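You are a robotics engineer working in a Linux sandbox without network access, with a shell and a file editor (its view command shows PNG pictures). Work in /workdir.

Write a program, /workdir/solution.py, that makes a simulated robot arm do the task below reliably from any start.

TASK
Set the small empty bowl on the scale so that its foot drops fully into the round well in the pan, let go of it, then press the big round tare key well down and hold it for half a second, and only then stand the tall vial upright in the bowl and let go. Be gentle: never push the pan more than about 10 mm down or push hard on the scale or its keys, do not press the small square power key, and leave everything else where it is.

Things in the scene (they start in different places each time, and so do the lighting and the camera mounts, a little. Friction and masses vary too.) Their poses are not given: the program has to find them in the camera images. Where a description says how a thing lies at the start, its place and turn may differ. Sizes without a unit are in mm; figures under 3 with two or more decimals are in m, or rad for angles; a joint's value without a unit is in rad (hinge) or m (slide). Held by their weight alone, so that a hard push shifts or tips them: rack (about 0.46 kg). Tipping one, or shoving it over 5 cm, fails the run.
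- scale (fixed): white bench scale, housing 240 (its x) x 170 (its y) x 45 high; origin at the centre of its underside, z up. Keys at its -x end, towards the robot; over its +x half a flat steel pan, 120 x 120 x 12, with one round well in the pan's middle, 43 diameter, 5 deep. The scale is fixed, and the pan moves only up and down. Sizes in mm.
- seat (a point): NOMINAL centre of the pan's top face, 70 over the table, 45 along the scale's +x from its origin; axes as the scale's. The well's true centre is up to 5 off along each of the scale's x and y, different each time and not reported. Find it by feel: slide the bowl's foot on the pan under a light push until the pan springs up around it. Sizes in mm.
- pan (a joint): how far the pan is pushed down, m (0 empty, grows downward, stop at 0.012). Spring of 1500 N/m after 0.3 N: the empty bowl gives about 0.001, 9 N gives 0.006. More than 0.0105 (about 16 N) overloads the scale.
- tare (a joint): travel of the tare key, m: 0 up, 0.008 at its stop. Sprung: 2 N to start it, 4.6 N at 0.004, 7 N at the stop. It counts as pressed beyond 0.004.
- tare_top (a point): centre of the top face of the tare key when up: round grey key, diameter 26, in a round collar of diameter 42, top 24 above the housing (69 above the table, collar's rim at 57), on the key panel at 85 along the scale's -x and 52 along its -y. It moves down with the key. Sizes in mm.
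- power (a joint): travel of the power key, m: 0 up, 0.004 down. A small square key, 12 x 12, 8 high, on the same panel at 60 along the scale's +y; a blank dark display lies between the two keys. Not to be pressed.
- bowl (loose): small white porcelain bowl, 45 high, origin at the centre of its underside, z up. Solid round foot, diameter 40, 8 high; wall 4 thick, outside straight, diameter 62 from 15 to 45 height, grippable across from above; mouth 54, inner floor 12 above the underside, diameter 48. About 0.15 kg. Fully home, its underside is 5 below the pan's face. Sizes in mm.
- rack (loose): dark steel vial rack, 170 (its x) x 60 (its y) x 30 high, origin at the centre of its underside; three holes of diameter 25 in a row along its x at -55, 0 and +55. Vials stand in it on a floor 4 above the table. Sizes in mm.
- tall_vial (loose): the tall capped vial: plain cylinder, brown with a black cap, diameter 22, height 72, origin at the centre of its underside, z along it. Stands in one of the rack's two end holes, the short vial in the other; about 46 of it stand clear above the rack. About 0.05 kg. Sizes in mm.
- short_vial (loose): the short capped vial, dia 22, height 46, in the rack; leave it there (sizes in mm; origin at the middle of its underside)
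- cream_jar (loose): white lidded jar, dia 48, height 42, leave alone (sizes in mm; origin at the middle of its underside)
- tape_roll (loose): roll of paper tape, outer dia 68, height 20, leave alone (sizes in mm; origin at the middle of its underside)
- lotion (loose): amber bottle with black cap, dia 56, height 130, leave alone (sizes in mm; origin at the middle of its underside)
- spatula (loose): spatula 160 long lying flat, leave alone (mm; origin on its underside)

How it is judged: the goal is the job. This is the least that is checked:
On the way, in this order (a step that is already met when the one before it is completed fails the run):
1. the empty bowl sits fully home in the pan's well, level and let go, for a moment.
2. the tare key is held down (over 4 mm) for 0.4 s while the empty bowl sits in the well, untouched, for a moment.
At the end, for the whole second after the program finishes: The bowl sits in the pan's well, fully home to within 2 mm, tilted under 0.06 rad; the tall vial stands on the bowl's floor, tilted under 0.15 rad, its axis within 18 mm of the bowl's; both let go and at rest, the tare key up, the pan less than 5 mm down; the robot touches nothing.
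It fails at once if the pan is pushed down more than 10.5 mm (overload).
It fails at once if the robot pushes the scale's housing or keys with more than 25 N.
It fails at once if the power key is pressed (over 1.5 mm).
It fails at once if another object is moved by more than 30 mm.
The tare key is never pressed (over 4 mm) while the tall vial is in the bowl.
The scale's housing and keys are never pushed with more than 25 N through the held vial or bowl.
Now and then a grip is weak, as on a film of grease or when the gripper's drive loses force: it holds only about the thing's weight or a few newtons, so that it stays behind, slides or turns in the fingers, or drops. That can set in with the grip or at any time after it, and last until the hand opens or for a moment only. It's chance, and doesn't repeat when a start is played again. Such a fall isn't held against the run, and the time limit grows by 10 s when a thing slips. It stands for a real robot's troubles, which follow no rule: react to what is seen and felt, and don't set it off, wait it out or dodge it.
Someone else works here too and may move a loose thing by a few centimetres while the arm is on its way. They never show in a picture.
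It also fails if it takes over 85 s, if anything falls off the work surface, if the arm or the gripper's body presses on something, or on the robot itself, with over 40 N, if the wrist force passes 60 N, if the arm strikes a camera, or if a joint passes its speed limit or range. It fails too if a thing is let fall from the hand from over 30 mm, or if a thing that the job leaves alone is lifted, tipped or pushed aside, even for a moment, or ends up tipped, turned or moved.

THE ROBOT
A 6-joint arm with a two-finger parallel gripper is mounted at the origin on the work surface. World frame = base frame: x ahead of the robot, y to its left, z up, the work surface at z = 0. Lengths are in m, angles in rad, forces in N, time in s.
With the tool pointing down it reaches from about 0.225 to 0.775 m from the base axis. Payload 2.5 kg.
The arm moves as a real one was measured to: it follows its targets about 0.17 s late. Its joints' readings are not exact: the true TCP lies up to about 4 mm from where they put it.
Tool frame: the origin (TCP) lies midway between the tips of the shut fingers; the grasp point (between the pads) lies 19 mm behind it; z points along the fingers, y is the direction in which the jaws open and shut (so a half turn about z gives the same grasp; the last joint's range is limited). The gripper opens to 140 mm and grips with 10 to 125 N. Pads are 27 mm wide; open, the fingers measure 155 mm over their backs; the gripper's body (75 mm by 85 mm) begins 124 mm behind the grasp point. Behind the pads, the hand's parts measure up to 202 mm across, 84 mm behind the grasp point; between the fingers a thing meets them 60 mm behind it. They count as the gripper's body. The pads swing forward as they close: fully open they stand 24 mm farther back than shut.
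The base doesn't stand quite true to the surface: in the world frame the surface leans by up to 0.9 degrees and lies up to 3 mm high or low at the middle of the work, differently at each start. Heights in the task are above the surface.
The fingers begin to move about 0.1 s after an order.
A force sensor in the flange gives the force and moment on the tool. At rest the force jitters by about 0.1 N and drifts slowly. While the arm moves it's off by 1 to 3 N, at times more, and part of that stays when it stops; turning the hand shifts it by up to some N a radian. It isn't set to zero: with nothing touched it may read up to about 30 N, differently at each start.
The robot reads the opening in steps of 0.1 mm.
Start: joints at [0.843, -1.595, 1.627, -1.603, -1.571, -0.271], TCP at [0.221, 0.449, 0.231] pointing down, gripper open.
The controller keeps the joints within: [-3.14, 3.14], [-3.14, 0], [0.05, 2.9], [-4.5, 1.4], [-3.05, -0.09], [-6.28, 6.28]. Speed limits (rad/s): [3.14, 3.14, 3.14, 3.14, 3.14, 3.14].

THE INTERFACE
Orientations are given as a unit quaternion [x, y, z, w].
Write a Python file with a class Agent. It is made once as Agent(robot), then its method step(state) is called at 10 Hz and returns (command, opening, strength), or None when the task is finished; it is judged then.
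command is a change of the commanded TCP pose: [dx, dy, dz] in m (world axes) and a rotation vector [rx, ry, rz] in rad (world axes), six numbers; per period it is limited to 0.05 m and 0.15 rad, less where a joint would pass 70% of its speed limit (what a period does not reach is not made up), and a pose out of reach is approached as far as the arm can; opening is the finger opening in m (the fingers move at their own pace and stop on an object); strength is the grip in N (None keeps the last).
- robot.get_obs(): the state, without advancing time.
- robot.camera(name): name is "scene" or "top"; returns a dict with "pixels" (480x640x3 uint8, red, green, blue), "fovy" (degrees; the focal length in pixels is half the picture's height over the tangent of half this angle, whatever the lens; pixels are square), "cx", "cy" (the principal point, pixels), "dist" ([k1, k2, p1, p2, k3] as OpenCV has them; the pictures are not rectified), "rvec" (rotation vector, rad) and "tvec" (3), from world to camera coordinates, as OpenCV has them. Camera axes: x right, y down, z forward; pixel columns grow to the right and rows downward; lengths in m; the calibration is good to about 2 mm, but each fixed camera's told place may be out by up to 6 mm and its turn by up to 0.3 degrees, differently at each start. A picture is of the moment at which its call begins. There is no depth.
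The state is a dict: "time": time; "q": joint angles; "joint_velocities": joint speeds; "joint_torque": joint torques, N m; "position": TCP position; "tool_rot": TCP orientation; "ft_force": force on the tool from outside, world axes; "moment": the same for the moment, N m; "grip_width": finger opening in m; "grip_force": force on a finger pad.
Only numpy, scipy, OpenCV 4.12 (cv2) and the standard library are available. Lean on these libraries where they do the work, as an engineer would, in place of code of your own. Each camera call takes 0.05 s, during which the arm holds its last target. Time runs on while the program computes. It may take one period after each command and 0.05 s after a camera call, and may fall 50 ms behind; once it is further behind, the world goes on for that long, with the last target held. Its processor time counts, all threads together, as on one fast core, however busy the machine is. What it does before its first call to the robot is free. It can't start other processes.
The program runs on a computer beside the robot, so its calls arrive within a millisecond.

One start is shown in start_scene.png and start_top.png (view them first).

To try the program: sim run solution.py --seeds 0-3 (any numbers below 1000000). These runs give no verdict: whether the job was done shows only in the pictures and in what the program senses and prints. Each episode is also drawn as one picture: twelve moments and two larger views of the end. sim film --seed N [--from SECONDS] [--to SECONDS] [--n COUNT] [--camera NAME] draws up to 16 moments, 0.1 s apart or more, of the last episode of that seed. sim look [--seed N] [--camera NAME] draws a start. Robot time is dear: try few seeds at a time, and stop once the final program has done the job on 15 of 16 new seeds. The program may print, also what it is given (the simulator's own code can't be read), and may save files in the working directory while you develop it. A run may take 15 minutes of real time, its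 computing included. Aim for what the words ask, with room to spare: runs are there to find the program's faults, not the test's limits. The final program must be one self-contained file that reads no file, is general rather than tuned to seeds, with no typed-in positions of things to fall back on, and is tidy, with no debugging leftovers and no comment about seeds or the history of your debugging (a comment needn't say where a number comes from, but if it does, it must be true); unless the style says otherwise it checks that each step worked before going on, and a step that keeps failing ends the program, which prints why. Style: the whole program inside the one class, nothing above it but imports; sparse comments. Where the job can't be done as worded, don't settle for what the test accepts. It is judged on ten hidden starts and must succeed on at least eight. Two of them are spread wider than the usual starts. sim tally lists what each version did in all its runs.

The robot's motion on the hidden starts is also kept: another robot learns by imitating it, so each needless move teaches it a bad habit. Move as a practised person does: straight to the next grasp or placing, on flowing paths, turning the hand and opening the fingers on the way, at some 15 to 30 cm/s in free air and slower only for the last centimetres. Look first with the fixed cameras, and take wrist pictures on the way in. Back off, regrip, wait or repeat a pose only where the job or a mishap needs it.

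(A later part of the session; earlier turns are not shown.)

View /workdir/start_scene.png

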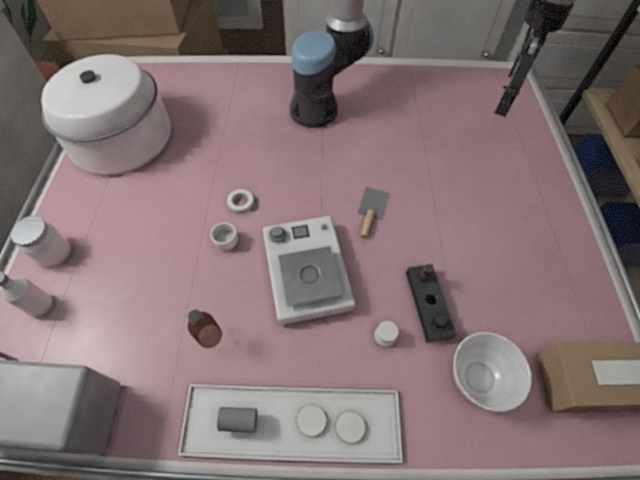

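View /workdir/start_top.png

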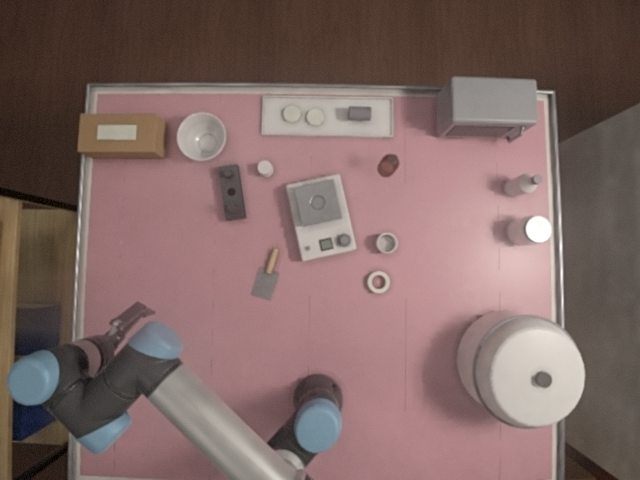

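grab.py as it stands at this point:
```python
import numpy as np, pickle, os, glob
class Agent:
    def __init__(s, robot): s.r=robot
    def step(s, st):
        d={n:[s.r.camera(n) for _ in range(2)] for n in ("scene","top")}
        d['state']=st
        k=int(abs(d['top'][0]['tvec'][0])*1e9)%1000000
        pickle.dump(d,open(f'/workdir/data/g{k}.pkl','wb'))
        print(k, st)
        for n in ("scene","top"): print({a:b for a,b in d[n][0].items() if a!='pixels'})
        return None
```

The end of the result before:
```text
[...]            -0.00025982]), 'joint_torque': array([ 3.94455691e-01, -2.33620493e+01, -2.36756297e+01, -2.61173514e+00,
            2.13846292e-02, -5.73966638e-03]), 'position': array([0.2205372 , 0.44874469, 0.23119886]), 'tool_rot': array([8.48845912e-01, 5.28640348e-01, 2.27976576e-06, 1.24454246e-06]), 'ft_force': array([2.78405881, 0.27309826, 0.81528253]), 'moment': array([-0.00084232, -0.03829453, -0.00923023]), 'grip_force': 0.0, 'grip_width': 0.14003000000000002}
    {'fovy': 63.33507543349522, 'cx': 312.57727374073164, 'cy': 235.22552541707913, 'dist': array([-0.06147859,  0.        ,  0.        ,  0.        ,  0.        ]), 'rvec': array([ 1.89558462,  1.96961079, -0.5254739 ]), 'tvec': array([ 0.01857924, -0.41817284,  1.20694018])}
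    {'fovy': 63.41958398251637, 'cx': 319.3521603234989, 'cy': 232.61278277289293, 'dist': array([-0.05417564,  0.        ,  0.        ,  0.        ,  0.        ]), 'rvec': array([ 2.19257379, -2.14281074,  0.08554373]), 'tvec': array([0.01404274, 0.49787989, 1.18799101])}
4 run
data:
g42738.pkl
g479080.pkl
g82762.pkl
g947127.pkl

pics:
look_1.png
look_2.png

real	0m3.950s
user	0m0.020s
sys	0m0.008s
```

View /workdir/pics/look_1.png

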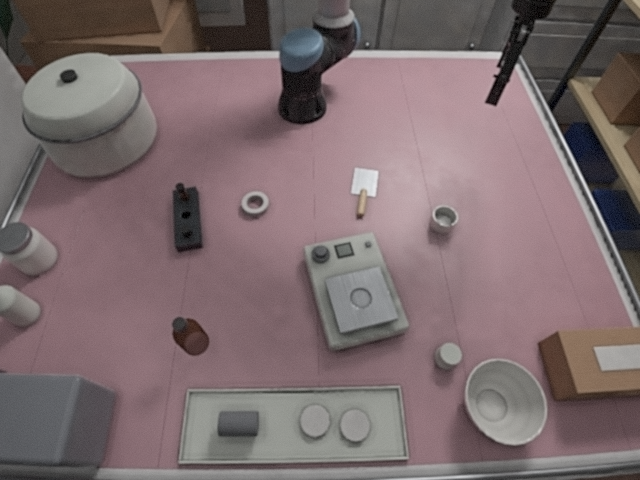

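```bash
cd /workdir; sed -i "s/print(k, st)/print('ID',k)/; /for n in (\"scene\",\"top\"): print/d" grab.py; sim run grab.py --seeds 4-27 > grab.log; mv data/g82762.pkl data/s0.pkl; mv data/g479080.pkl data/s1.pkl; mv data/g947127.pkl data/s2.pkl; mv data/g42738.pkl data/s3.pkl
cat > ren.py <<'E'
import re,os
for s,k in re.findall(r'seed (\d+):.*?ID (\d+)',open('grab.log').read(),re.S): os.rename(f'data/g{k}.pkl',f'data/s{s}.pkl')
E
python3 ren.py; cat > mont.py <<'E'
import pickle,cv2,numpy as np
for nm,sl in (('top',np.s_[90:350,150:470]),('scene',np.s_[130:390,140:500])):
  for b in range(2):
    t=[pickle.load(open(f'data/s{i}.pkl','rb'))[nm][0]['pixels'][sl][...,::-1].copy() for i in range(b*14,b*14+14)]
    for i,x in enumerate(t): cv2.putText(x,str(b*14+i),(5,20),0,.6,(0,255,255),2)
    t+=[t[0]*0]*2
    cv2.imwrite(f'pics/m_{nm}{b}.png',np.vstack([np.hstack(t[i*4:i*4+4]) for i in range(4)]))
E
python3 mont.py
```

View /workdir/pics/m_top0.png

View /workdir/pics/m_scene0.png

View /workdir/pics/m_top1.png

View /workdir/pics/m_scene1.png

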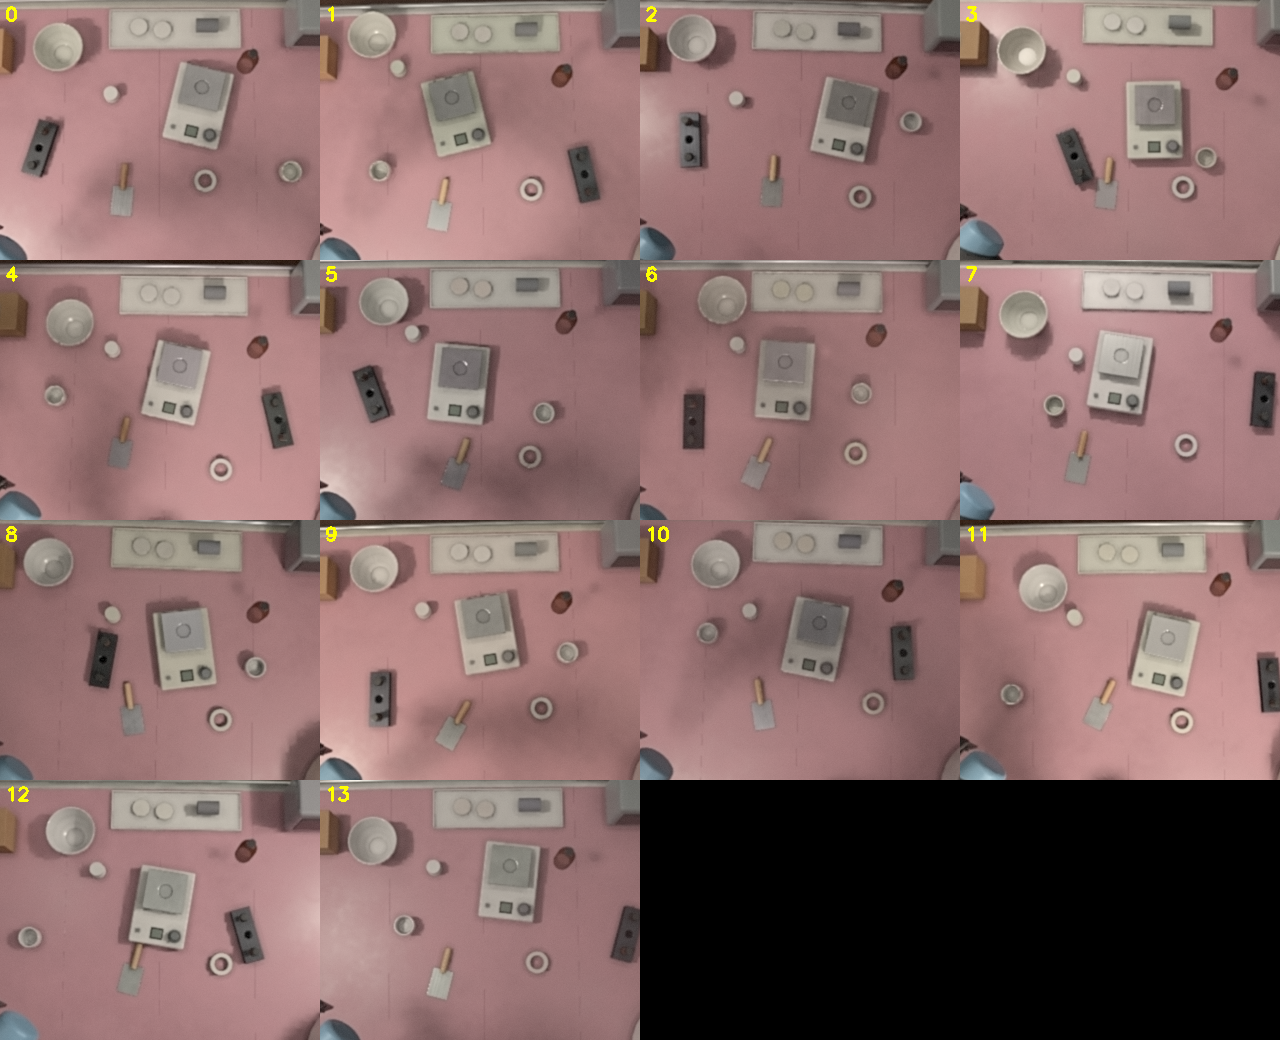

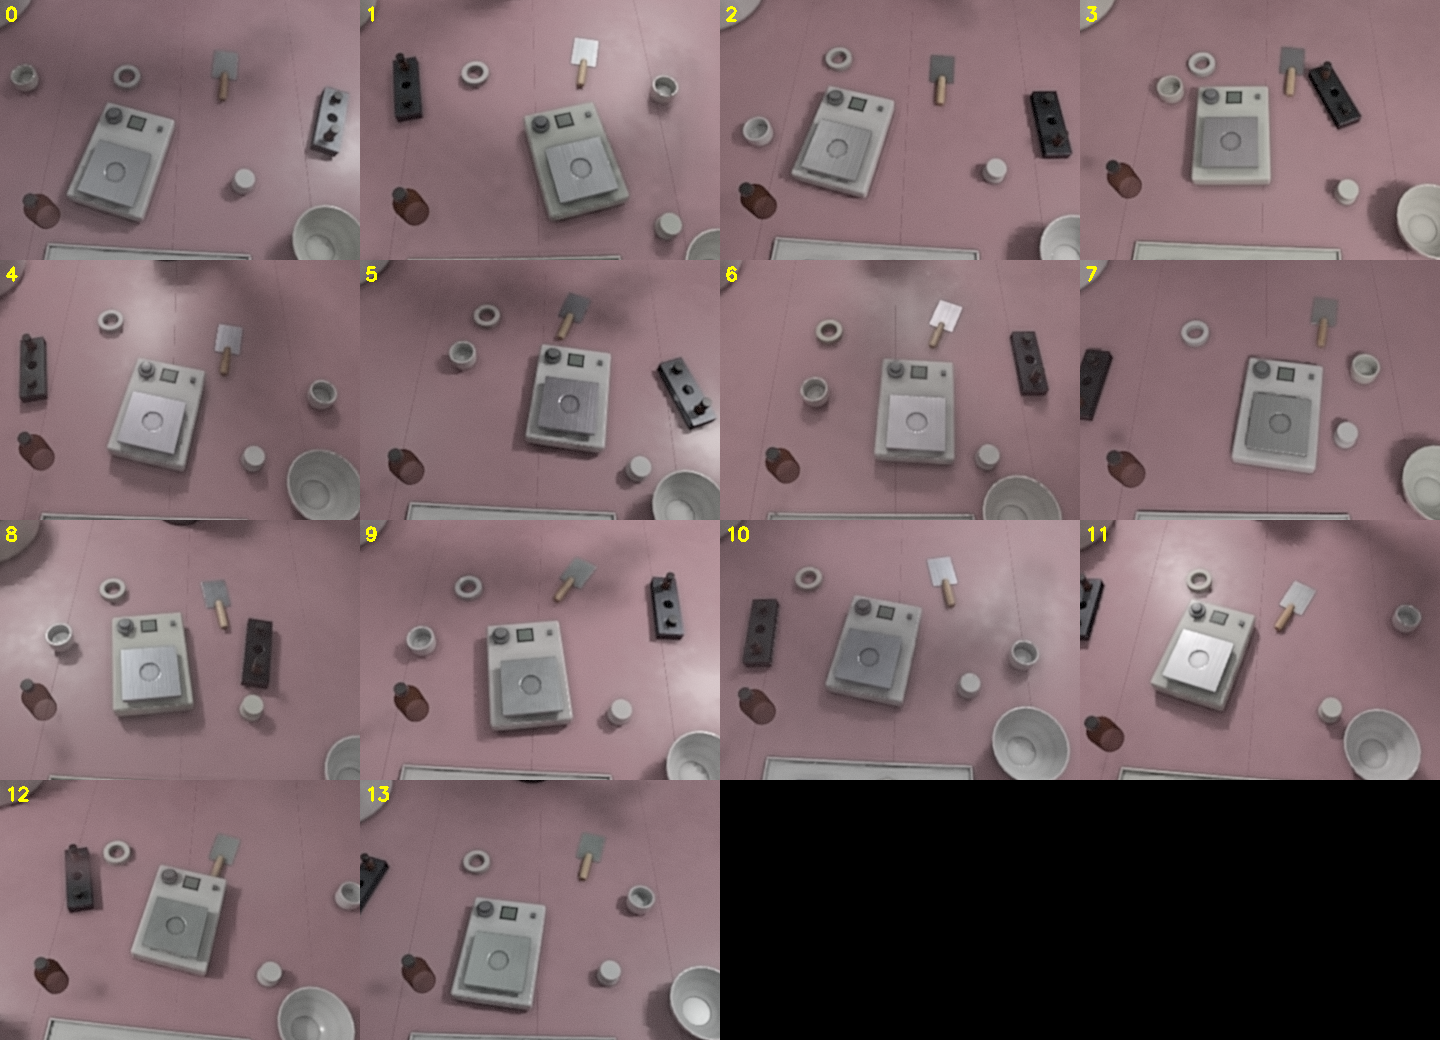

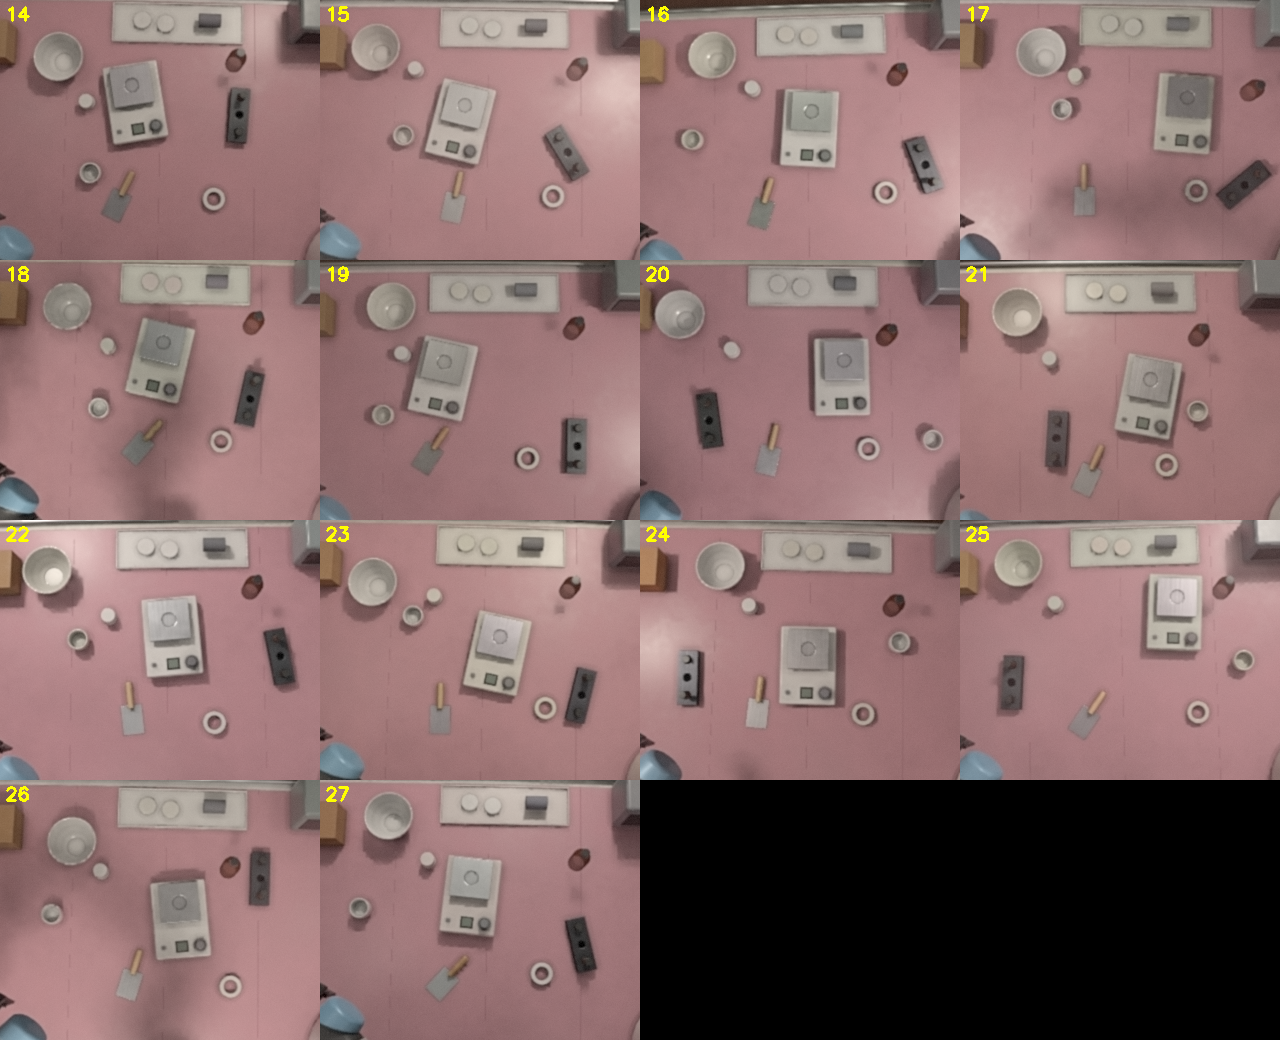

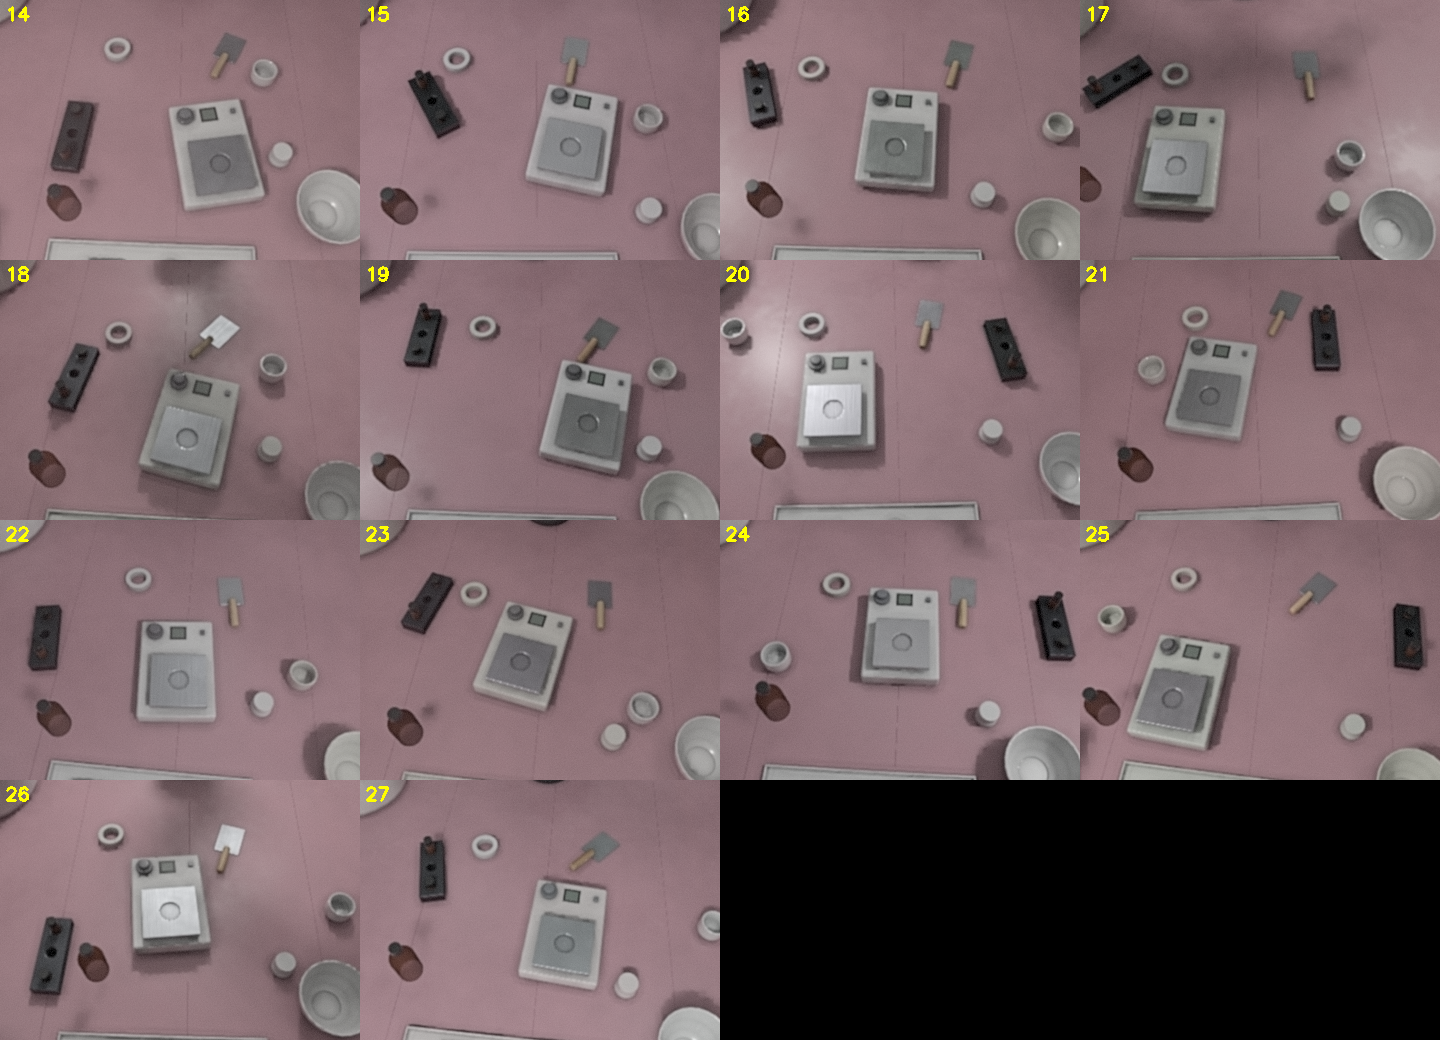

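```bash
cd /workdir; cat > util.py <<'E'
import pickle,cv2,numpy as np
def load(i): return pickle.load(open(f'data/s{i}.pkl','rb'))
def K(c):
    f=240/np.tan(np.radians(c['fovy'])/2); return np.array([[f,0,c['cx']],[0,f,c['cy']],[0,0,1]])
def proj(c,P): return cv2.projectPoints(np.asarray(P,float).reshape(-1,3),c['rvec'],c['tvec'],K(c),c['dist'])[0].reshape(-1,2)
def centre(c): return -cv2.Rodrigues(c['rvec'])[0].T@c['tvec']
def ortho(c,z,x0=.2,x1=.85,y0=-.5,y1=.5,s=.001):
    X,Y=np.meshgrid(np.arange(x1,x0,-s),np.arange(y1,y0,-s),indexing='ij')
    uv=proj(c,np.stack([X,Y,X*0+z],-1)).reshape(*X.shape,2).astype(np.float32)
    return cv2.remap(c['pixels'],uv,None,cv2.INTER_CUBIC)
E
python3 -c "
from util import *
d=load(0)
for n in ('top','scene'): print(centre(d[n][0]), (d[n][0]['pixels'].astype(float)-d[n][1]['pixels']).std()/1.414)
cv2.imwrite('pics/o.png',np.vstack([np.hstack([ortho(load(i)[n][0],.045,.25,.8,-.45,.45) for n in ('top','scene')]) for i in (0,15)])[...,::-1])
"
```

View /workdir/pics/o.png

```text
[ 0.397802   -0.00744393  1.20825765] 1.9515052017215475
[0.95707344 0.02526133 0.85032672] 2.684218316930329
```

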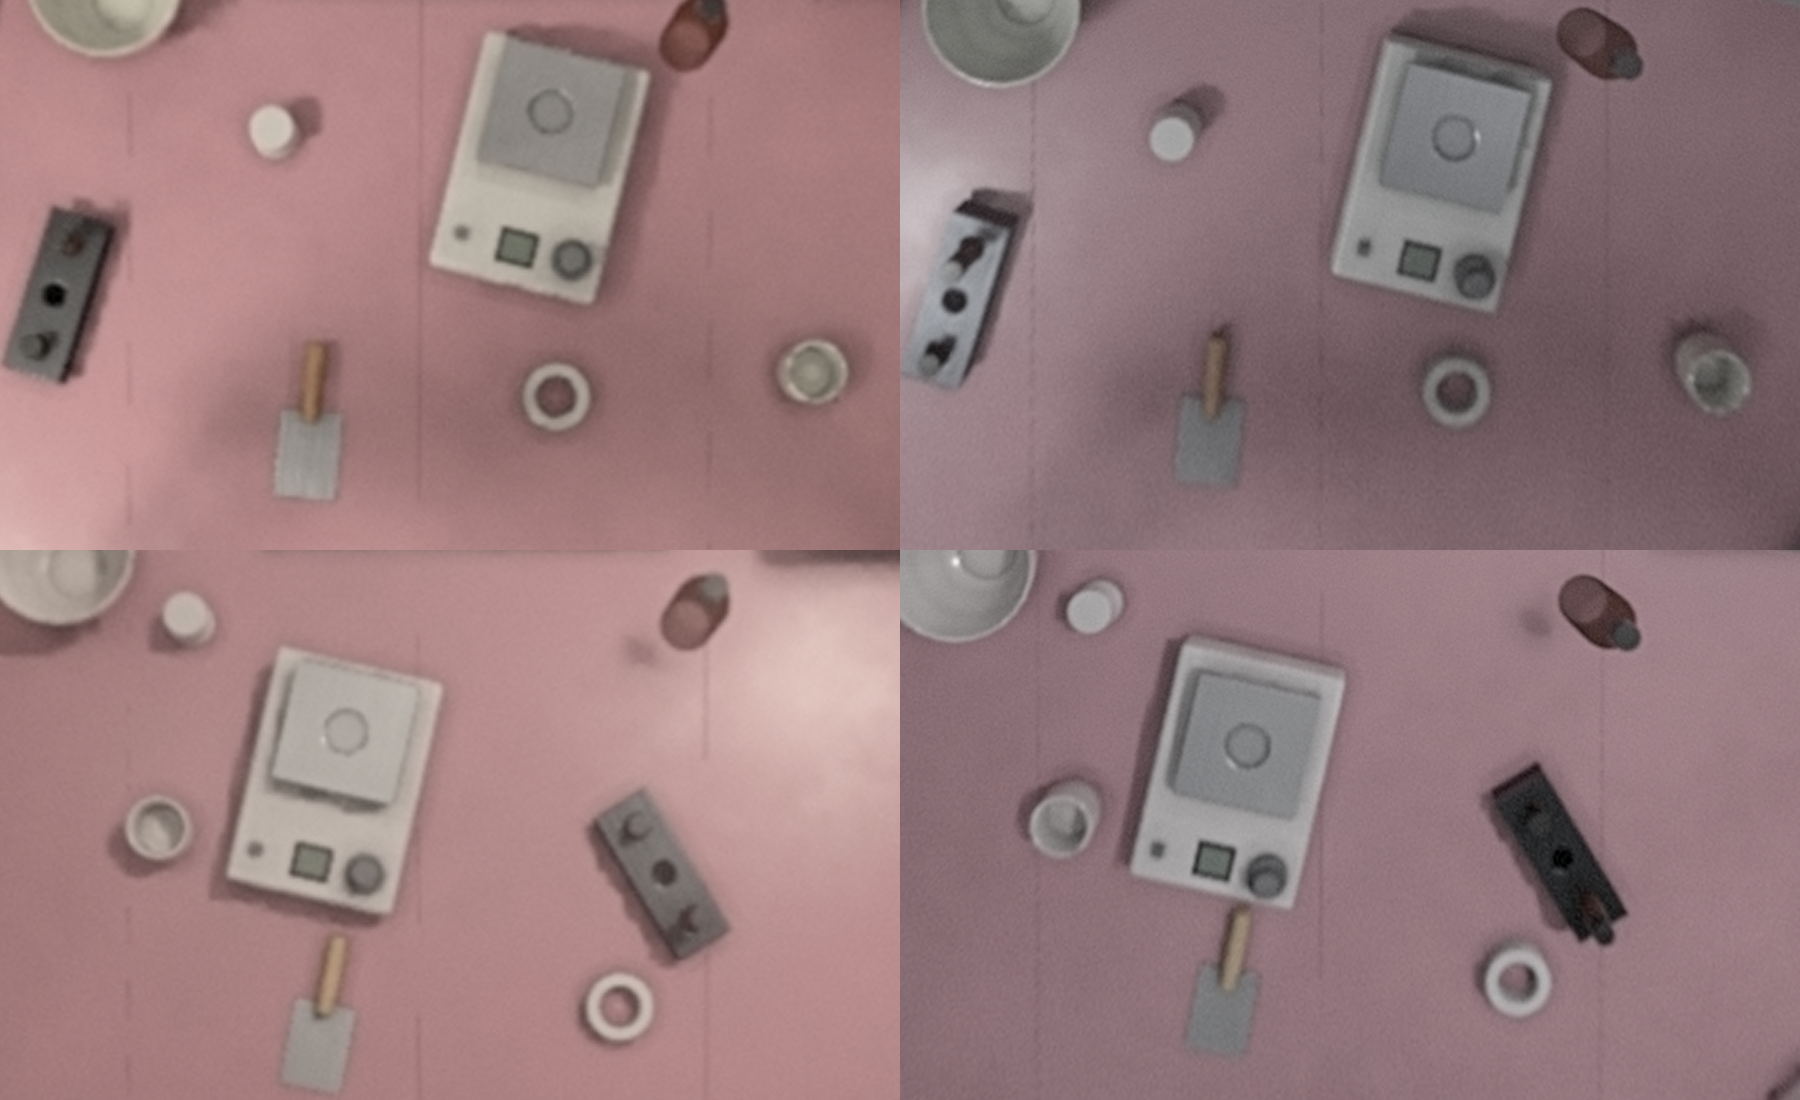

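```bash
cd /workdir; cat > t1.py <<'E'
from util import *
rows=[]
for i in (0,4,18,20):
    r=[]
    for n in ('top','scene'):
        o=ortho(load(i)[n][0],.03,.2,.85,-.55,.55,.0025).astype(np.float32)
        o=cv2.GaussianBlur(o,(0,0),.7)
        s=o.sum(-1)+20
        p=(o[...,0]-o[...,1])/s
        q=(o[...,1]-o[...,2])/s
        print(i,n,np.median(p),np.median(q),np.median(o.reshape(-1,3),0))
        r+= [np.clip(p/.15*200+30,0,255),np.clip(q/.1*200+128,0,255)]
    rows.append(np.hstack(r))
cv2.imwrite('pics/o.png',np.vstack(rows).astype(np.uint8))
E
python3 t1.py
```

View /workdir/pics/o.png

```text
0 top 0.09578517 -0.00070627185 [165.91983 126.41481 126.15495]
0 scene 0.06237442 -0.016067557 [124.87042  104.237656 109.37181 ]
4 top 0.09740667 0.00078345346 [171.18463 130.26677 129.66684]
4 scene 0.06886472 -0.012803138 [134.23972 108.97528 113.73668]
18 top 0.093527496 -0.00048128114 [164.69705 125.98947 125.88831]
18 scene 0.0681663 -0.01079082 [136.90747  111.90094  116.032715]
20 top 0.09488098 -0.007188728 [155.24791 116.98451 120.08924]
20 scene 0.06498198 -0.013626993 [147.70734 120.4841  126.27887]
```

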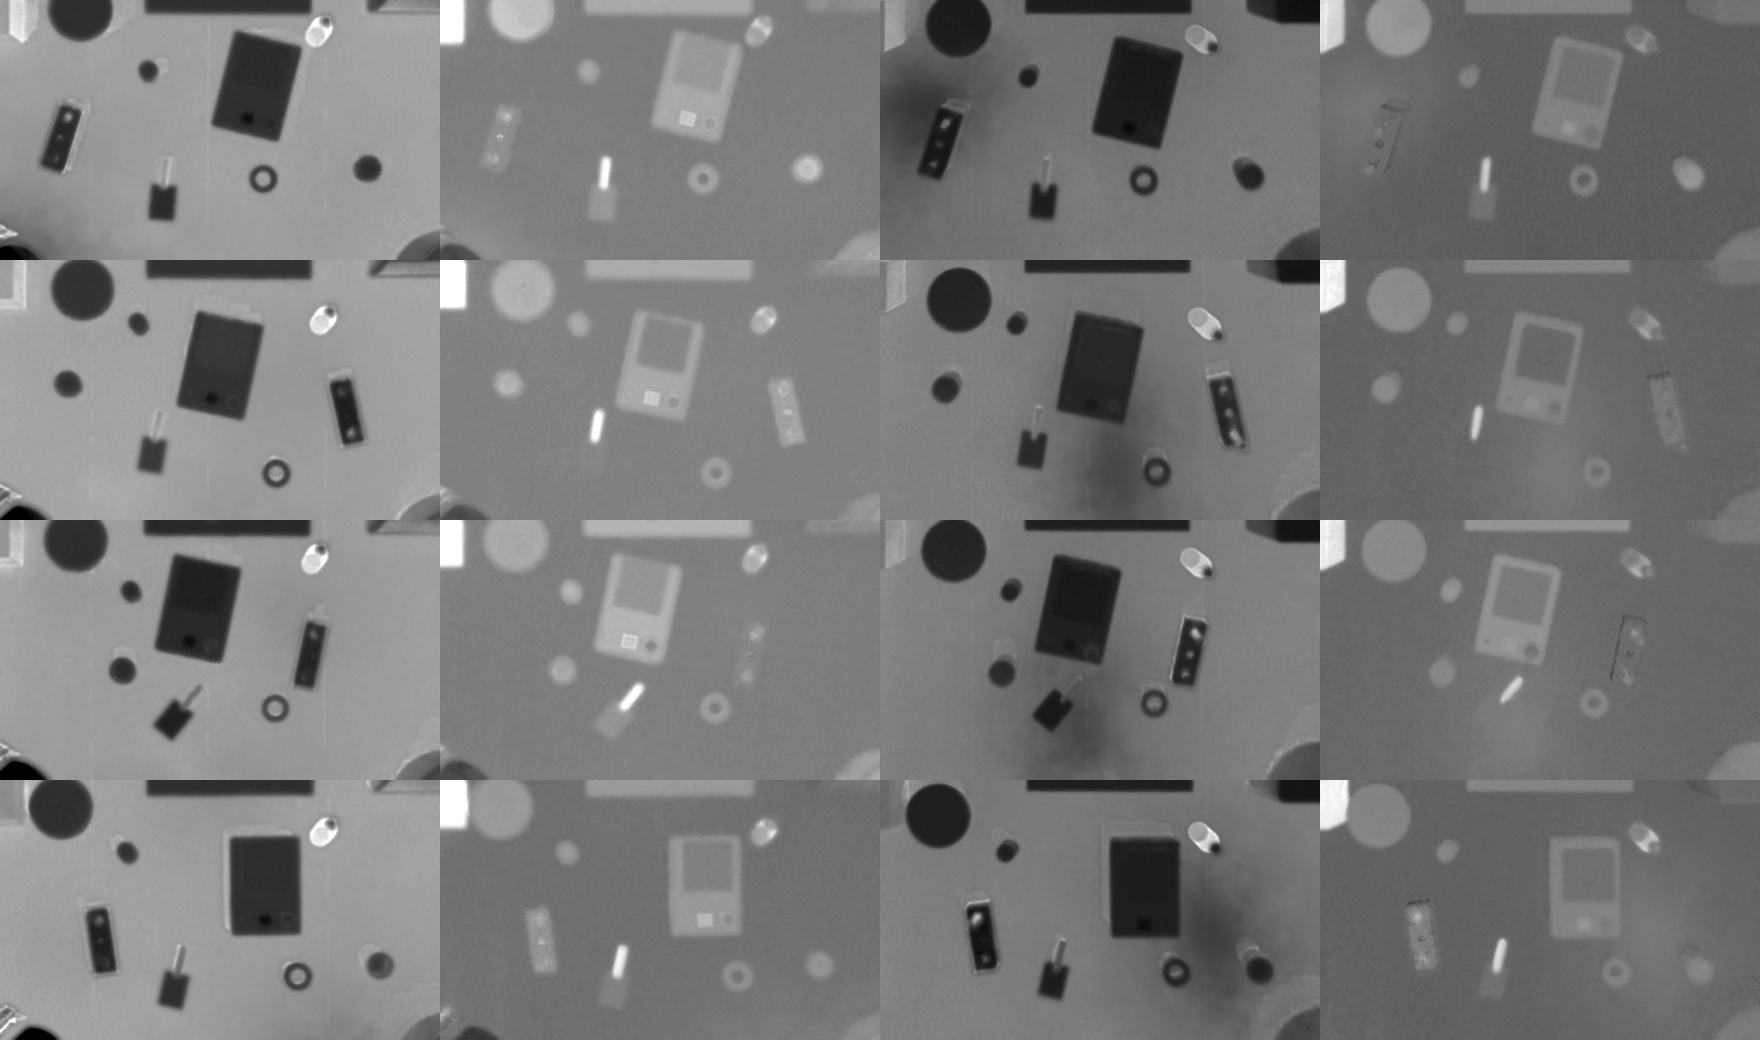

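```bash
cd /workdir; cat > vis.py <<'E'
import cv2
import numpy as np
from scipy.spatial.transform import Rotation


class Agent:
    CELL = 0.003
    MAP_CENTRE, MAP_HALF = np.array([0.52, 0.0]), (0.36, 0.56)

    # ---- geometry
    @staticmethod
    def turn(yaw):
        return np.array([[np.cos(yaw), -np.sin(yaw)], [np.sin(yaw), np.cos(yaw)]])

    def place(self, pose, x, y):
        return pose[:2] + self.turn(pose[2]) @ [x, y]

    @staticmethod
    def circle(radius, z, x=0.0, y=0.0, n=48):
        a = np.linspace(0, 2 * np.pi, n, endpoint=False)
        return np.c_[x + radius * np.cos(a), y + radius * np.sin(a), np.full(n, z)]

    @staticmethod
    def box(hx, hy, z0, z1):
        return np.array([[x, y, z] for x in (-hx, hx) for y in (-hy, hy) for z in (z0, z1)])

    # ---- pictures
    def look(self, name):
        state = self.robot.get_obs()
        cam = self.robot.camera(name)
        f = 240 / np.tan(np.radians(cam["fovy"]) / 2)
        rot = cv2.Rodrigues(np.asarray(cam["rvec"], float))[0]
        return dict(cam, name=name, rot=rot, eye=-rot.T @ cam["tvec"], state=state,
                    K=np.array([[f, 0, cam["cx"]], [0, f, cam["cy"]], [0, 0, 1]]))

    def rectify(self, view, centre, half, z, cell):
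        """The picture laid on the plane at height z: rows run along x, columns along y."""
        nx, ny = (2 * int(round(h / cell)) + 1 for h in half)
        corner = np.array([centre[0] - cell * (nx // 2), centre[1] - cell * (ny // 2), z])
        rot = view["rot"]
        plane = np.c_[rot[:, 1] * cell, rot[:, 0] * cell, rot @ corner + view["tvec"]]
        maps = cv2.initUndistortRectifyMap(view["K"], view["dist"], np.linalg.inv(plane), np.eye(3), (ny, nx), cv2.CV_32FC1)
        rgb = cv2.remap(view["pixels"], *maps, cv2.INTER_CUBIC, borderMode=cv2.BORDER_REPLICATE).astype(np.float32)
        rgb = cv2.GaussianBlur(rgb, (0, 0), max(0.0008 / cell, 0.6))
        light = rgb @ np.float32([0.3, 0.59, 0.11]) + 7
        return dict(light=np.log(light + 15), red=(rgb[..., 0] - rgb[..., 1]) / light, corner=corner[:2], cell=cell)

    @staticmethod
    def cast(eye, points, z):
        """Where the rays through the points meet the plane at height z."""
        return eye[:2] + (points[:, :2] - eye[:2]) * ((z - eye[2]) / (points[:, 2:] - eye[2]))

    def edge(self, eye, points, z, gap=0.003, n=64):
        """Points just inside and just outside the outline of a convex solid."""
        hull = cv2.convexHull(self.cast(eye, points, z).astype(np.float32))[:, 0].astype(float)
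        hull = np.vstack([hull, hull[:1]])
        side = np.diff(hull, axis=0)
        length = np.linalg.norm(side, axis=1)
        run = np.r_[0, np.cumsum(length)]
        s = (np.arange(n) + 0.5) * run[-1] / n
        i = np.searchsorted(run, s) - 1
        along = side[i] / length[i, None]
        on = hull[i] + along * (s - run[i])[:, None]
        out = along[:, ::-1] * [gap, -gap]
        return on - out, on + out

    def model(self, kind, eye):
        """Plane height and cues (channel, higher points, lower points, contrast) of a thing."""
        if kind == "scale":
            z = 0.045
            inner, outer = self.edge(eye, self.box(0.12, 0.085, 0, z), z, 0.004, 96)
            key_in, key_out = self.edge(eye, self.circle(0.021, 0.052, -0.085, -0.052), z, n=24)
            return z, [("red", outer, inner, 0.2), ("light", key_out, key_in, 0.3)]
        if kind == "well":
            z = 0.07
            ring, inner, outer = (self.circle(r, z)[:, :2] for r in (0.0215, 0.0175, 0.0255))
            return z, [("light", inner, ring, 0.1), ("light", outer, ring, 0.1)]
        if kind == "rack":
            z = 0.03
            inner, outer = self.edge(eye, self.box(0.085, 0.03, 0, z), z, n=96)
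            hole_in, hole_out = self.edge(eye, self.circle(0.0125, z), z, n=32)
            return z, [("red", outer, inner, 0.3), ("light", outer, inner, 0.6), ("light", hole_out, hole_in, 0.4)]
        z = 0.045
        solid = np.vstack([self.circle(0.031, z), self.circle(0.031, 0.015), self.circle(0.02, 0)])
        inner, outer = self.edge(eye, solid, z)
        rim, mouth, beyond = (self.circle(r, z)[:, :2] for r in (0.029, 0.024, 0.034))
        return z, [("red", outer, inner, 0.2), ("light", rim, mouth, 0.25), ("light", rim, beyond, 0.25)]

    def fit(self, view, kind, pose, reach, swing=0.0, lift=0.0):
        """Best pose near the given one, its score, and the share of the outline in view."""
        pose = np.array(pose, float)
        eye = np.r_[self.turn(-pose[2]) @ (view["eye"][:2] - pose[:2]), view["eye"][2] - lift]
        z, cues = self.model(kind, eye)
        half = max(np.linalg.norm(c[1], axis=1).max() for c in cues) + reach + 0.015
        patch = self.rectify(view, pose[:2], (half, half), z + lift, 0.0015 if half > 0.08 else 0.001)
        step = np.array([0.003, 0.003, 0.04])
        counts = np.ceil(np.array([reach, reach, swing]) / step)
        for _ in range(5):
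            grid = np.meshgrid(*(np.arange(-n, n + 1) * s for n, s in zip(counts, step)), indexing="ij")
            poses = pose + np.stack(grid, -1).reshape(-1, 3)
            at = ((poses[:, :2] - patch["corner"]) / patch["cell"]).astype(np.float32)
            turn = (np.c_[np.cos(poses[:, 2]), np.sin(poses[:, 2])] / patch["cell"]).astype(np.float32)
            score = 0
            for channel, high, low, contrast in cues:
                x, y = np.vstack([high, low]).astype(np.float32).T
                values = cv2.remap(patch[channel], at[:, 1:] + turn @ [y, x], at[:, :1] + turn @ [x, -y], cv2.INTER_LINEAR)
                score = score + np.tanh((values[:, :len(high)] - values[:, len(high):]) / contrast).mean(1) / len(cues)
            pose = poses[np.argmax(score)]
            step, counts = step / 2, np.minimum(counts, 1 + (swing == 0))
        return pose, score.max()

    def candidates(self, image, patch, size, yaws, count):
        """Poses at which a filled rectangle or disc with a clear margin fits the image best."""
        cell = patch["cell"]
        n = int(np.hypot(*size) / cell) + 5
        grid = np.mgrid[-n:n + 1, -n:n + 1].transpose(1, 2, 0) * cell
        best, angle = np.full(image.shape, -9, np.float32), np.zeros(image.shape)
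        for yaw in yaws:
            depth = (np.abs(grid @ self.turn(yaw)) - size).max(-1) if size[1] else np.linalg.norm(grid, axis=-1) - size[0]
            inside, margin = depth < 0, (depth > 0.003) & (depth < 0.014)
            score = cv2.filter2D(image, -1, np.float32(inside / inside.sum() - margin / margin.sum()))
            angle[score > best] = yaw
            best = np.maximum(best, score)
        found = []
        for _ in range(count):
            i, j = np.unravel_index(best.argmax(), best.shape)
            found.append(np.r_[patch["corner"] + cell * np.array([i, j]), angle[i, j], best[i,j]])
            cv2.circle(best, (int(j), int(i)), int(0.04 / cell), -9, -1)
        return found
E
cat > t2.py <<'E'
from util import *
import vis,time,sys
cv2.setNumThreads(1)
class R:
    def __init__(s,d): s.d=d
    def get_obs(s): return s.d['state']
    def camera(s,n): return s.d[n][0]
np.set_printoptions(precision=1,suppress=True,linewidth=200)
for i in range(28):
    a=vis.Agent(); a.robot=R(load(i)); t=time.time()
    V=[a.look('top'),a.look('scene')]
    p=a.rectify(V[0],a.MAP_CENTRE,a.MAP_HALF,.035,.004)
    red=p['red']/np.median(p['red']); grey=np.clip(1.5-2*red,0,1)
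    dark=np.clip((np.median(p['light'])-p['light'])/.4,0,1)
    sc=a.candidates(grey,p,(.12,.085),np.arange(-1.2,1.21,.15),2)
    rk=a.candidates((grey+dark)/2,p,(.085,.03),np.arange(-1.5,1.6,.15),2)
    bw=a.candidates(grey*(1-dark),p,(.032,0),[0],4)
    lo=a.candidates(np.clip((red-1.1)*3,0,1),p,(.028,0),[0],2)
    t1=time.time()-t
    S=[a.fit(v,'scale',sc[0][:3],.015,.12) for v in V]
    W=[a.fit(v,'well',np.r_[a.place(s[0],.045,0),0],.008) for v,s in zip(V,S)]
    Rk=[a.fit(v,'rack',rk[0][:3],.015,.12) for v in V]
    B=[[a.fit(v,'bowl',b[:3],.015) for v in V] for b in bw]
    B.sort(key=lambda b:-b[0][1]-b[1][1])
    d=lambda X:(X[1][0]-X[0][0])*1000
    f=lambda X:'%.2f %.2f'%(X[0][1],X[1][1])
    print(i,'%.2f %.2f'%(t1,time.time()-t),'| S %.2f %.2f'%(sc[0][3],sc[1][3]),f(S),d(S),'W',f(W),d(W)[:2],'R %.2f %.2f'%(rk[0][3],rk[1][3]),f(Rk),d(Rk),'B',f(B[0]),f(B[1]),d(B[0])[:2],'L %.2f %.2f'%(lo[0][3],lo[1][3]))
    if '-v' in sys.argv: print('    ',S[0][0]*1000,B[0][0][0][:2]*1000,Rk[0][0]*1000,lo[0][:2]*1000, [a.turn(-s[0][2])@(w[0][:2]-a.place(s[0],.045,0))*1000 for s,w in zip(S,W)])
E
OMP_NUM_THREADS=1 OPENBLAS_NUM_THREADS=1 python3 t2.py -v
```

```text
0 0.13 0.16 | S 0.91 0.73 0.75 0.67 [-12.4  -2.4  -2.5] W 0.31 0.40 [-10.3  -1.8] R 0.68 0.45 0.51 0.44 [-16.3   0.4  25. ] B 0.54 0.42 0.17 0.16 [-10.1  -3.2] L 0.76 0.60
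     [ 634.5  -90.3 -242.5] [ 428.6 -365. ] [ 506.7  401.2 -330. ] [ 764. -240.] [array([3.5, 3. ]), array([5.3, 4.2])]
1 0.12 0.15 | S 0.88 0.59 0.73 0.64 [ 7.9 -7.5  5. ] W 0.31 0.55 [ 8.8 -8. ] R 0.68 0.46 0.50 0.51 [ 8.8 -7.5 -5. ] B 0.48 0.48 0.13 0.19 [ 7.3 -9.6] L 0.81 0.56
     [610.6 118.1 230. ] [434.9 353.2] [ 412.4 -276.7  200. ] [ 716. -212.] [array([-2.7, -1.5]), array([-1.9, -2.4])]
2 0.12 0.15 | S 0.92 0.67 0.75 0.65 [-5.2  5.6  7.5] W 0.15 0.54 [-2.7  2.6] R 0.51 0.49 0.48 0.52 [-8.8  0.9 17.5] B 0.53 0.51 0.19 0.16 [-3.8  6.9] L 0.79 0.34
     [ 597.5 -108.8 -200. ] [ 592.8 -315.1] [525.9 376.1  70. ] [ 760. -268.] [array([-2.2,  3.4]), array([0.8, 0.5])]
3 0.12 0.15 | S 0.90 0.62 0.71 0.66 [2.8 5.6 7.5] W 0.25 0.59 [1.5 1.3] R 0.75 0.51 0.53 0.51 [3.  3.4 0. ] B 0.56 0.47 0.43 0.33 [4.1 5.6] L 0.79 0.38
     [570.1 -49.3  42.5] [ 456.8 -208.3] [452.6 195.6 410. ] [ 696. -268.] [array([-3.4,  3.1]), array([-5. , -1.4])]
4 0.12 0.14 | S 0.90 0.59 0.75 0.52 [-1.3  1.5 15. ] W 0.37 0.60 [0.1 1.4] R 0.79 0.58 0.49 0.45 [-1.5 -3.   0. ] B 0.49 0.57 0.19 0.14 [-4.5  4.3] L 0.79 0.23
     [ 586.6    0.6 -215. ] [538.9 377.8] [ 470.5 -318.2  217.5] [ 692. -252.] [array([-0.5, -1.4]), array([ 1. , -1.9])]
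5 0.12 0.15 | S 0.95 0.77 0.77 0.71 [ 0.2 -1.7  7.5] W 0.25 0.34 [0.6 4.5] R 0.71 0.44 0.51 0.47 [ -2.8   0.  -22.5] B 0.61 0.55 0.16 0.16 [ 4.7 -3.4] L 0.79 0.44
     [ 568.4   95.6 -107.5] [ 472.2 -161. ] [541.7 372.1 360. ] [ 748. -236.] [array([-2.2, -4. ]), array([-2.4,  1.8])]
6 0.12 0.14 | S 0.90 0.65 0.69 0.54 [ 4.1  3.2 12.5] W 0.31 0.54 [6.2 3. ] R 0.48 0.43 0.36 0.45 [3.4 3.4 0. ] B 0.50 0.56 0.16 0.13 [3.8 2.8] L 0.74 0.13
     [591.2  73.9 -62.5] [ 551.2 -160. ] [457.4 357.6  10. ] [ 728. -204.] [array([2.4, 1.3]), array([4.5, 0.6])]
7 0.11 0.14 | S 0.94 0.62 0.74 0.70 [-3.9  3.9 -2.5] W 0.46 0.57 [-2.5  3.5] R 0.64 0.52 0.51 0.37 [-1.9  5.1 -2.5] B 0.60 0.52 0.44 0.36 [-3.6  5.1] L 0.75 0.31
     [ 608.    54.5 -135. ] [500.  253.9] [ 537.1 -387.6  -87.5] [ 740. -252.] [array([-2. ,  3.9]), array([-0.5,  3.7])]
8 0.12 0.15 | S 0.97 0.69 0.73 0.50 [7.1 1.5 0. ] W 0.38 0.45 [6.7 0.8] R 0.63 0.44 0.52 0.38 [ 7.7 -0.2  5. ] B 0.56 0.47 0.17 0.13 [5.6 2.2] L 0.81 0.17
     [560.8 -51.1 145. ] [ 506.7 -272.8] [ 519.1  197.2 -140. ] [ 676. -276.] [array([ 4.6, -1.2]), array([ 4.1, -1.9])]
9 0.12 0.15 | S 0.95 0.74 0.69 0.66 [-9.2  1.3  5. ] W 0.20 0.30 [-5.3  4.2] R 0.61 0.40 0.50 0.52 [-9.2  0.7 25. ] B 0.53 0.56 0.16 0.15 [-7.9  1.1] L 0.80 0.43
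     [619.3  13.5 142.5] [ 550.5 -234.9] [422.1 352.2 -30. ] [ 704. -220.] [array([-0.1,  4.4]), array([4.2, 6.4])]
10 0.12 0.15 | S 0.94 0.62 0.73 0.62 [1.3 5.4 7.5] W 0.25 0.32 [5.9 6.5] R 0.64 0.46 0.46 0.38 [4.3 4.3 0. ] B 0.46 0.46 0.17 0.15 [-0.6  6. ] L 0.80 0.45
     [ 570.1  -19.4 -175. ] [578.1 316.6] [ 532.2 -296.5   70. ] [ 720. -252.] [array([-3.4, -3.6]), array([ 0.9, -2.1])]
11 0.12 0.15 | S 0.89 0.59 0.76 0.49 [  5.8  -4.3 -25. ] W 0.28 0.55 [ 5.4 -2. ] R 0.76 0.54 0.48 0.51 [ 4.7 -2.4  2.5] B 0.18 0.15 0.13 0.12 [ 8.6 -3.9] L 0.81 0.14
     [ 543.6  -88.9 -230. ] [467.8 -16. ] [ 440.6 -417.8   40. ] [ 752. -264.] [array([-4.3,  3.6]), array([-5.4,  6.7])]
12 0.12 0.15 | S 0.96 0.63 0.77 0.62 [ 3.4 -2.6  5. ] W 0.29 0.25 [ 5.7 -5.4] R 0.72 0.44 0.49 0.31 [ 3.2 -2.4 20. ] B 0.56 0.48 0.17 0.16 [ 5.8 -6. ] L 0.82 0.35
     [ 565.8   26.7 -170. ] [468.8 429.6] [ 480.8 -238.8  270. ] [ 736. -232.] [array([-2.4, -1.6]), array([ 0.3, -4.1])]
13 0.12 0.15 | S 0.95 0.61 0.70 0.71 [-6.4 -1.3  2.5] W 0.21 0.39 [-4.3 -2.7] R 0.47 0.40 0.38 0.51 [-5.4 -0.   0. ] B 0.53 0.52 0.16 0.17 [-6.7 -3.4] L 0.61 0.26
     [ 644.   -50.9 -117.5] [508.9 277.7] [ 474.7 -420.6 -290. ] [ 708. -220.] [array([-5.2,  5.2]), array([-2.9,  4. ])]
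14 0.12 0.15 | S 0.94 0.62 0.76 0.65 [ 1.5 -0.6  5. ] W 0.35 0.28 [ 4.5 -1.5] R 0.71 0.55 0.50 0.36 [ 0.4  0.4 -7.5] B 0.64 0.44 0.47 0.32 [ 3.2 -1.3] L 0.48 0.26
     [616.6 113.7 177.5] [396.9 243.1] [ 586.2 -210.2  -62.5] [728. 536.] [array([1.2, 0.5]), array([ 4. , -1.1])]
15 0.12 0.15 | S 0.89 0.58 0.69 0.68 [ 3.2 -3.4 -7.5] W 0.40 0.44 [ 2.9 -2.6] R 0.55 0.34 0.36 0.49 [ 4.3  0.  -7.5] B 0.48 0.49 0.16 0.16 [ 0.9 -3.6] L 0.42 0.16
     [ 569.8  117.3 -225. ] [523.1 292.2] [ 478.4 -215.6  555. ] [740. 552.] [array([ 1.2, -5.1]), array([ 0.8, -4.1])]
16 0.12 0.15 | S 0.90 0.65 0.74 0.68 [ 5.1  9.9 10. ] W 0.38 0.27 [9. 7.] R 0.56 0.36 0.46 0.51 [ 7.5 12.7  7.5] B 0.51 0.52 0.45 0.28 [7.3 8.6] L 0.82 0.11
     [572.4  17.3 -82.5] [543.6 384.1] [ 449.8 -338.4  322.5] [ 728. -256.] [array([ 0.6, -5. ]), array([ 4.7, -8.1])]
17 0.12 0.15 | S 0.92 0.58 0.71 0.68 [11.4 -4.3 12.5] W 0.19 0.59 [15.2 -6.6] R 0.44 0.35 0.39 0.49 [15.  -5.8  2.5] B 0.52 0.56 0.16 0.17 [ 7.1 -4.9] L 0.78 0.13
     [ 595.1 -135.8  -62.5] [600.  240.9] [ 378.3 -322.4 -875. ] [ 664. -336.] [array([-6.7, -1.2]), array([-2.8, -3.7])]
18 0.12 0.14 | S 0.92 0.60 0.73 0.55 [3.2 0.4 5. ] W 0.42 0.37 [-1.5  0.6] R 0.78 0.55 0.51 0.49 [ 2.8  1.5 -2.5] B 0.57 0.54 0.18 0.14 [3.2 0.6] L 0.82 0.28
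     [ 627.8   56.  -210. ] [472.4 242.1] [ 513.  -225.7 -205. ] [ 744. -228.] [array([3.7, 0.6]), array([-0.9, -0.4])]
19 0.11 0.14 | S 0.89 0.77 0.73 0.73 [-9.2 -2.8  7.5] W 0.44 0.23 [-4.6 -5.3] R 0.59 0.36 0.47 0.50 [-6.6 -3.9 12.5] B 0.52 0.51 0.46 0.37 [-8.8 -0.9] L 0.74 0.10
     [ 603.4  146.5 -220. ] [486.9 328.8] [ 393.9 -266.8  -30. ] [ 756. -256.] [array([-2.3,  1.6]), array([ 2.7, -0.2])]
20 0.11 0.14 | S 0.92 0.58 0.78 0.56 [ 0.2  2.1 -5. ] W 0.32 0.56 [-0.2  1.1] R 0.67 0.46 0.50 0.50 [ 5.8  0.6 10. ] B 0.47 0.51 0.17 0.15 [-1.7  3.7] L 0.82 0.16
     [ 585.1 -111.6   12.5] [ 386.1 -394.9] [447.6 299.4 145. ] [ 712. -248.] [array([-1.9, -3.9]), array([-2.3, -4.7])]
21 0.11 0.14 | S 0.91 0.59 0.71 0.69 [-8.6 -5.6  5. ] W 0.46 0.50 [-6.1 -6. ] R 0.56 0.42 0.37 0.48 [-8.4 -4.5  0. ] B 0.54 0.47 0.16 0.15 [-8.8 -6.2] L 0.70 0.24
     [ 549.   -62.7 -202.5] [ 501.9 -211.3] [427.2 220.1 -62.5] [ 732. -220.] [array([2.9, 6.2]), array([5.5, 6.1])]
22 0.11 0.14 | S 0.88 0.61 0.75 0.65 [-2.4  5.8  7.5] W 0.40 0.47 [-0.8  5.8] R 0.66 0.50 0.51 0.41 [-1.9  7.7 -7.5] B 0.53 0.52 0.17 0.15 [-1.7  3.9] L 0.76 0.38
     [592.6  11.6  72.5] [587.4 299.2] [ 528.9 -317.4  170. ] [ 736. -232.] [array([-0.2,  5.7]), array([1.5, 5.1])]
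23 0.11 0.14 | S 0.92 0.61 0.73 0.66 [-3.9  7.1  5. ] W 0.46 0.31 [-1.1  7.5] R 0.73 0.54 0.49 0.37 [-3.2  5.8 -7.5] B 0.53 0.58 0.17 0.18 [-4.1  6.8] L 0.50 0.41
     [ 529.4  -18.5 -200. ] [643.1 247.6] [ 402.8 -284.5 -240. ] [736. 528.] [array([2.2, 3.1]), array([5. , 3.8])]
24 0.11 0.14 | S 0.94 0.65 0.74 0.63 [ 7.1 -6.  -7.5] W 0.32 0.45 [ 6.4 -6. ] R 0.44 0.40 0.44 0.52 [ 3.6 -5.8  7.5] B 0.57 0.55 0.17 0.16 [ 6.  -5.8] L 0.80 0.55
     [505.4  38.3  10. ] [ 583.6 -239.9] [458.8 409.8  -2.5] [ 692. -216.] [array([0.8, 0.6]), array([0. , 0.9])]
25 0.11 0.14 | S 0.91 0.67 0.62 0.67 [ 3.6 -3.4 -7.5] W 0.46 0.28 [ 8.2 -2.6] R 0.52 0.39 0.40 0.49 [ 7.5 -2.1  7.5] B 0.50 0.51 0.17 0.17 [ 0.4 -2.6] L 0.23 0.19
     [ 649.3 -138.5  -67.5] [ 492.8 -348.4] [441.1 376.4 -62.5] [724. 520.] [array([-5.2, -3.2]), array([-0.6, -1.7])]
26 0.11 0.14 | S 0.93 0.61 0.71 0.51 [11.6  4.7  5. ] W 0.25 0.63 [14.6  5.1] R 0.68 0.49 0.39 0.55 [12.   5.6 12.5] B 0.45 0.54 0.16 0.11 [9.6 3.2] L 0.73 0.20
     [513.9 -16.  107.5] [521.4 381.4] [ 648.  -267.8  -30. ] [ 672. -164.] [array([-0.7,  0.3]), array([2.3, 0.1])]
27 0.12 0.14 | S 0.90 0.77 0.69 0.59 [-1.5  6.8 -0. ] W 0.38 0.33 [1.1 5.6] R 0.68 0.50 0.49 0.47 [  1.9   9.2 -22.5] B 0.53 0.52 0.46 0.34 [-2.8  5.8] L 0.75 0.46
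     [583.2  78.7 -87.5] [537.7 425. ] [ 439.9 -269.1  257.5] [ 700. -256.] [array([4.5, 2.7]), array([7.2, 1.8])]
```

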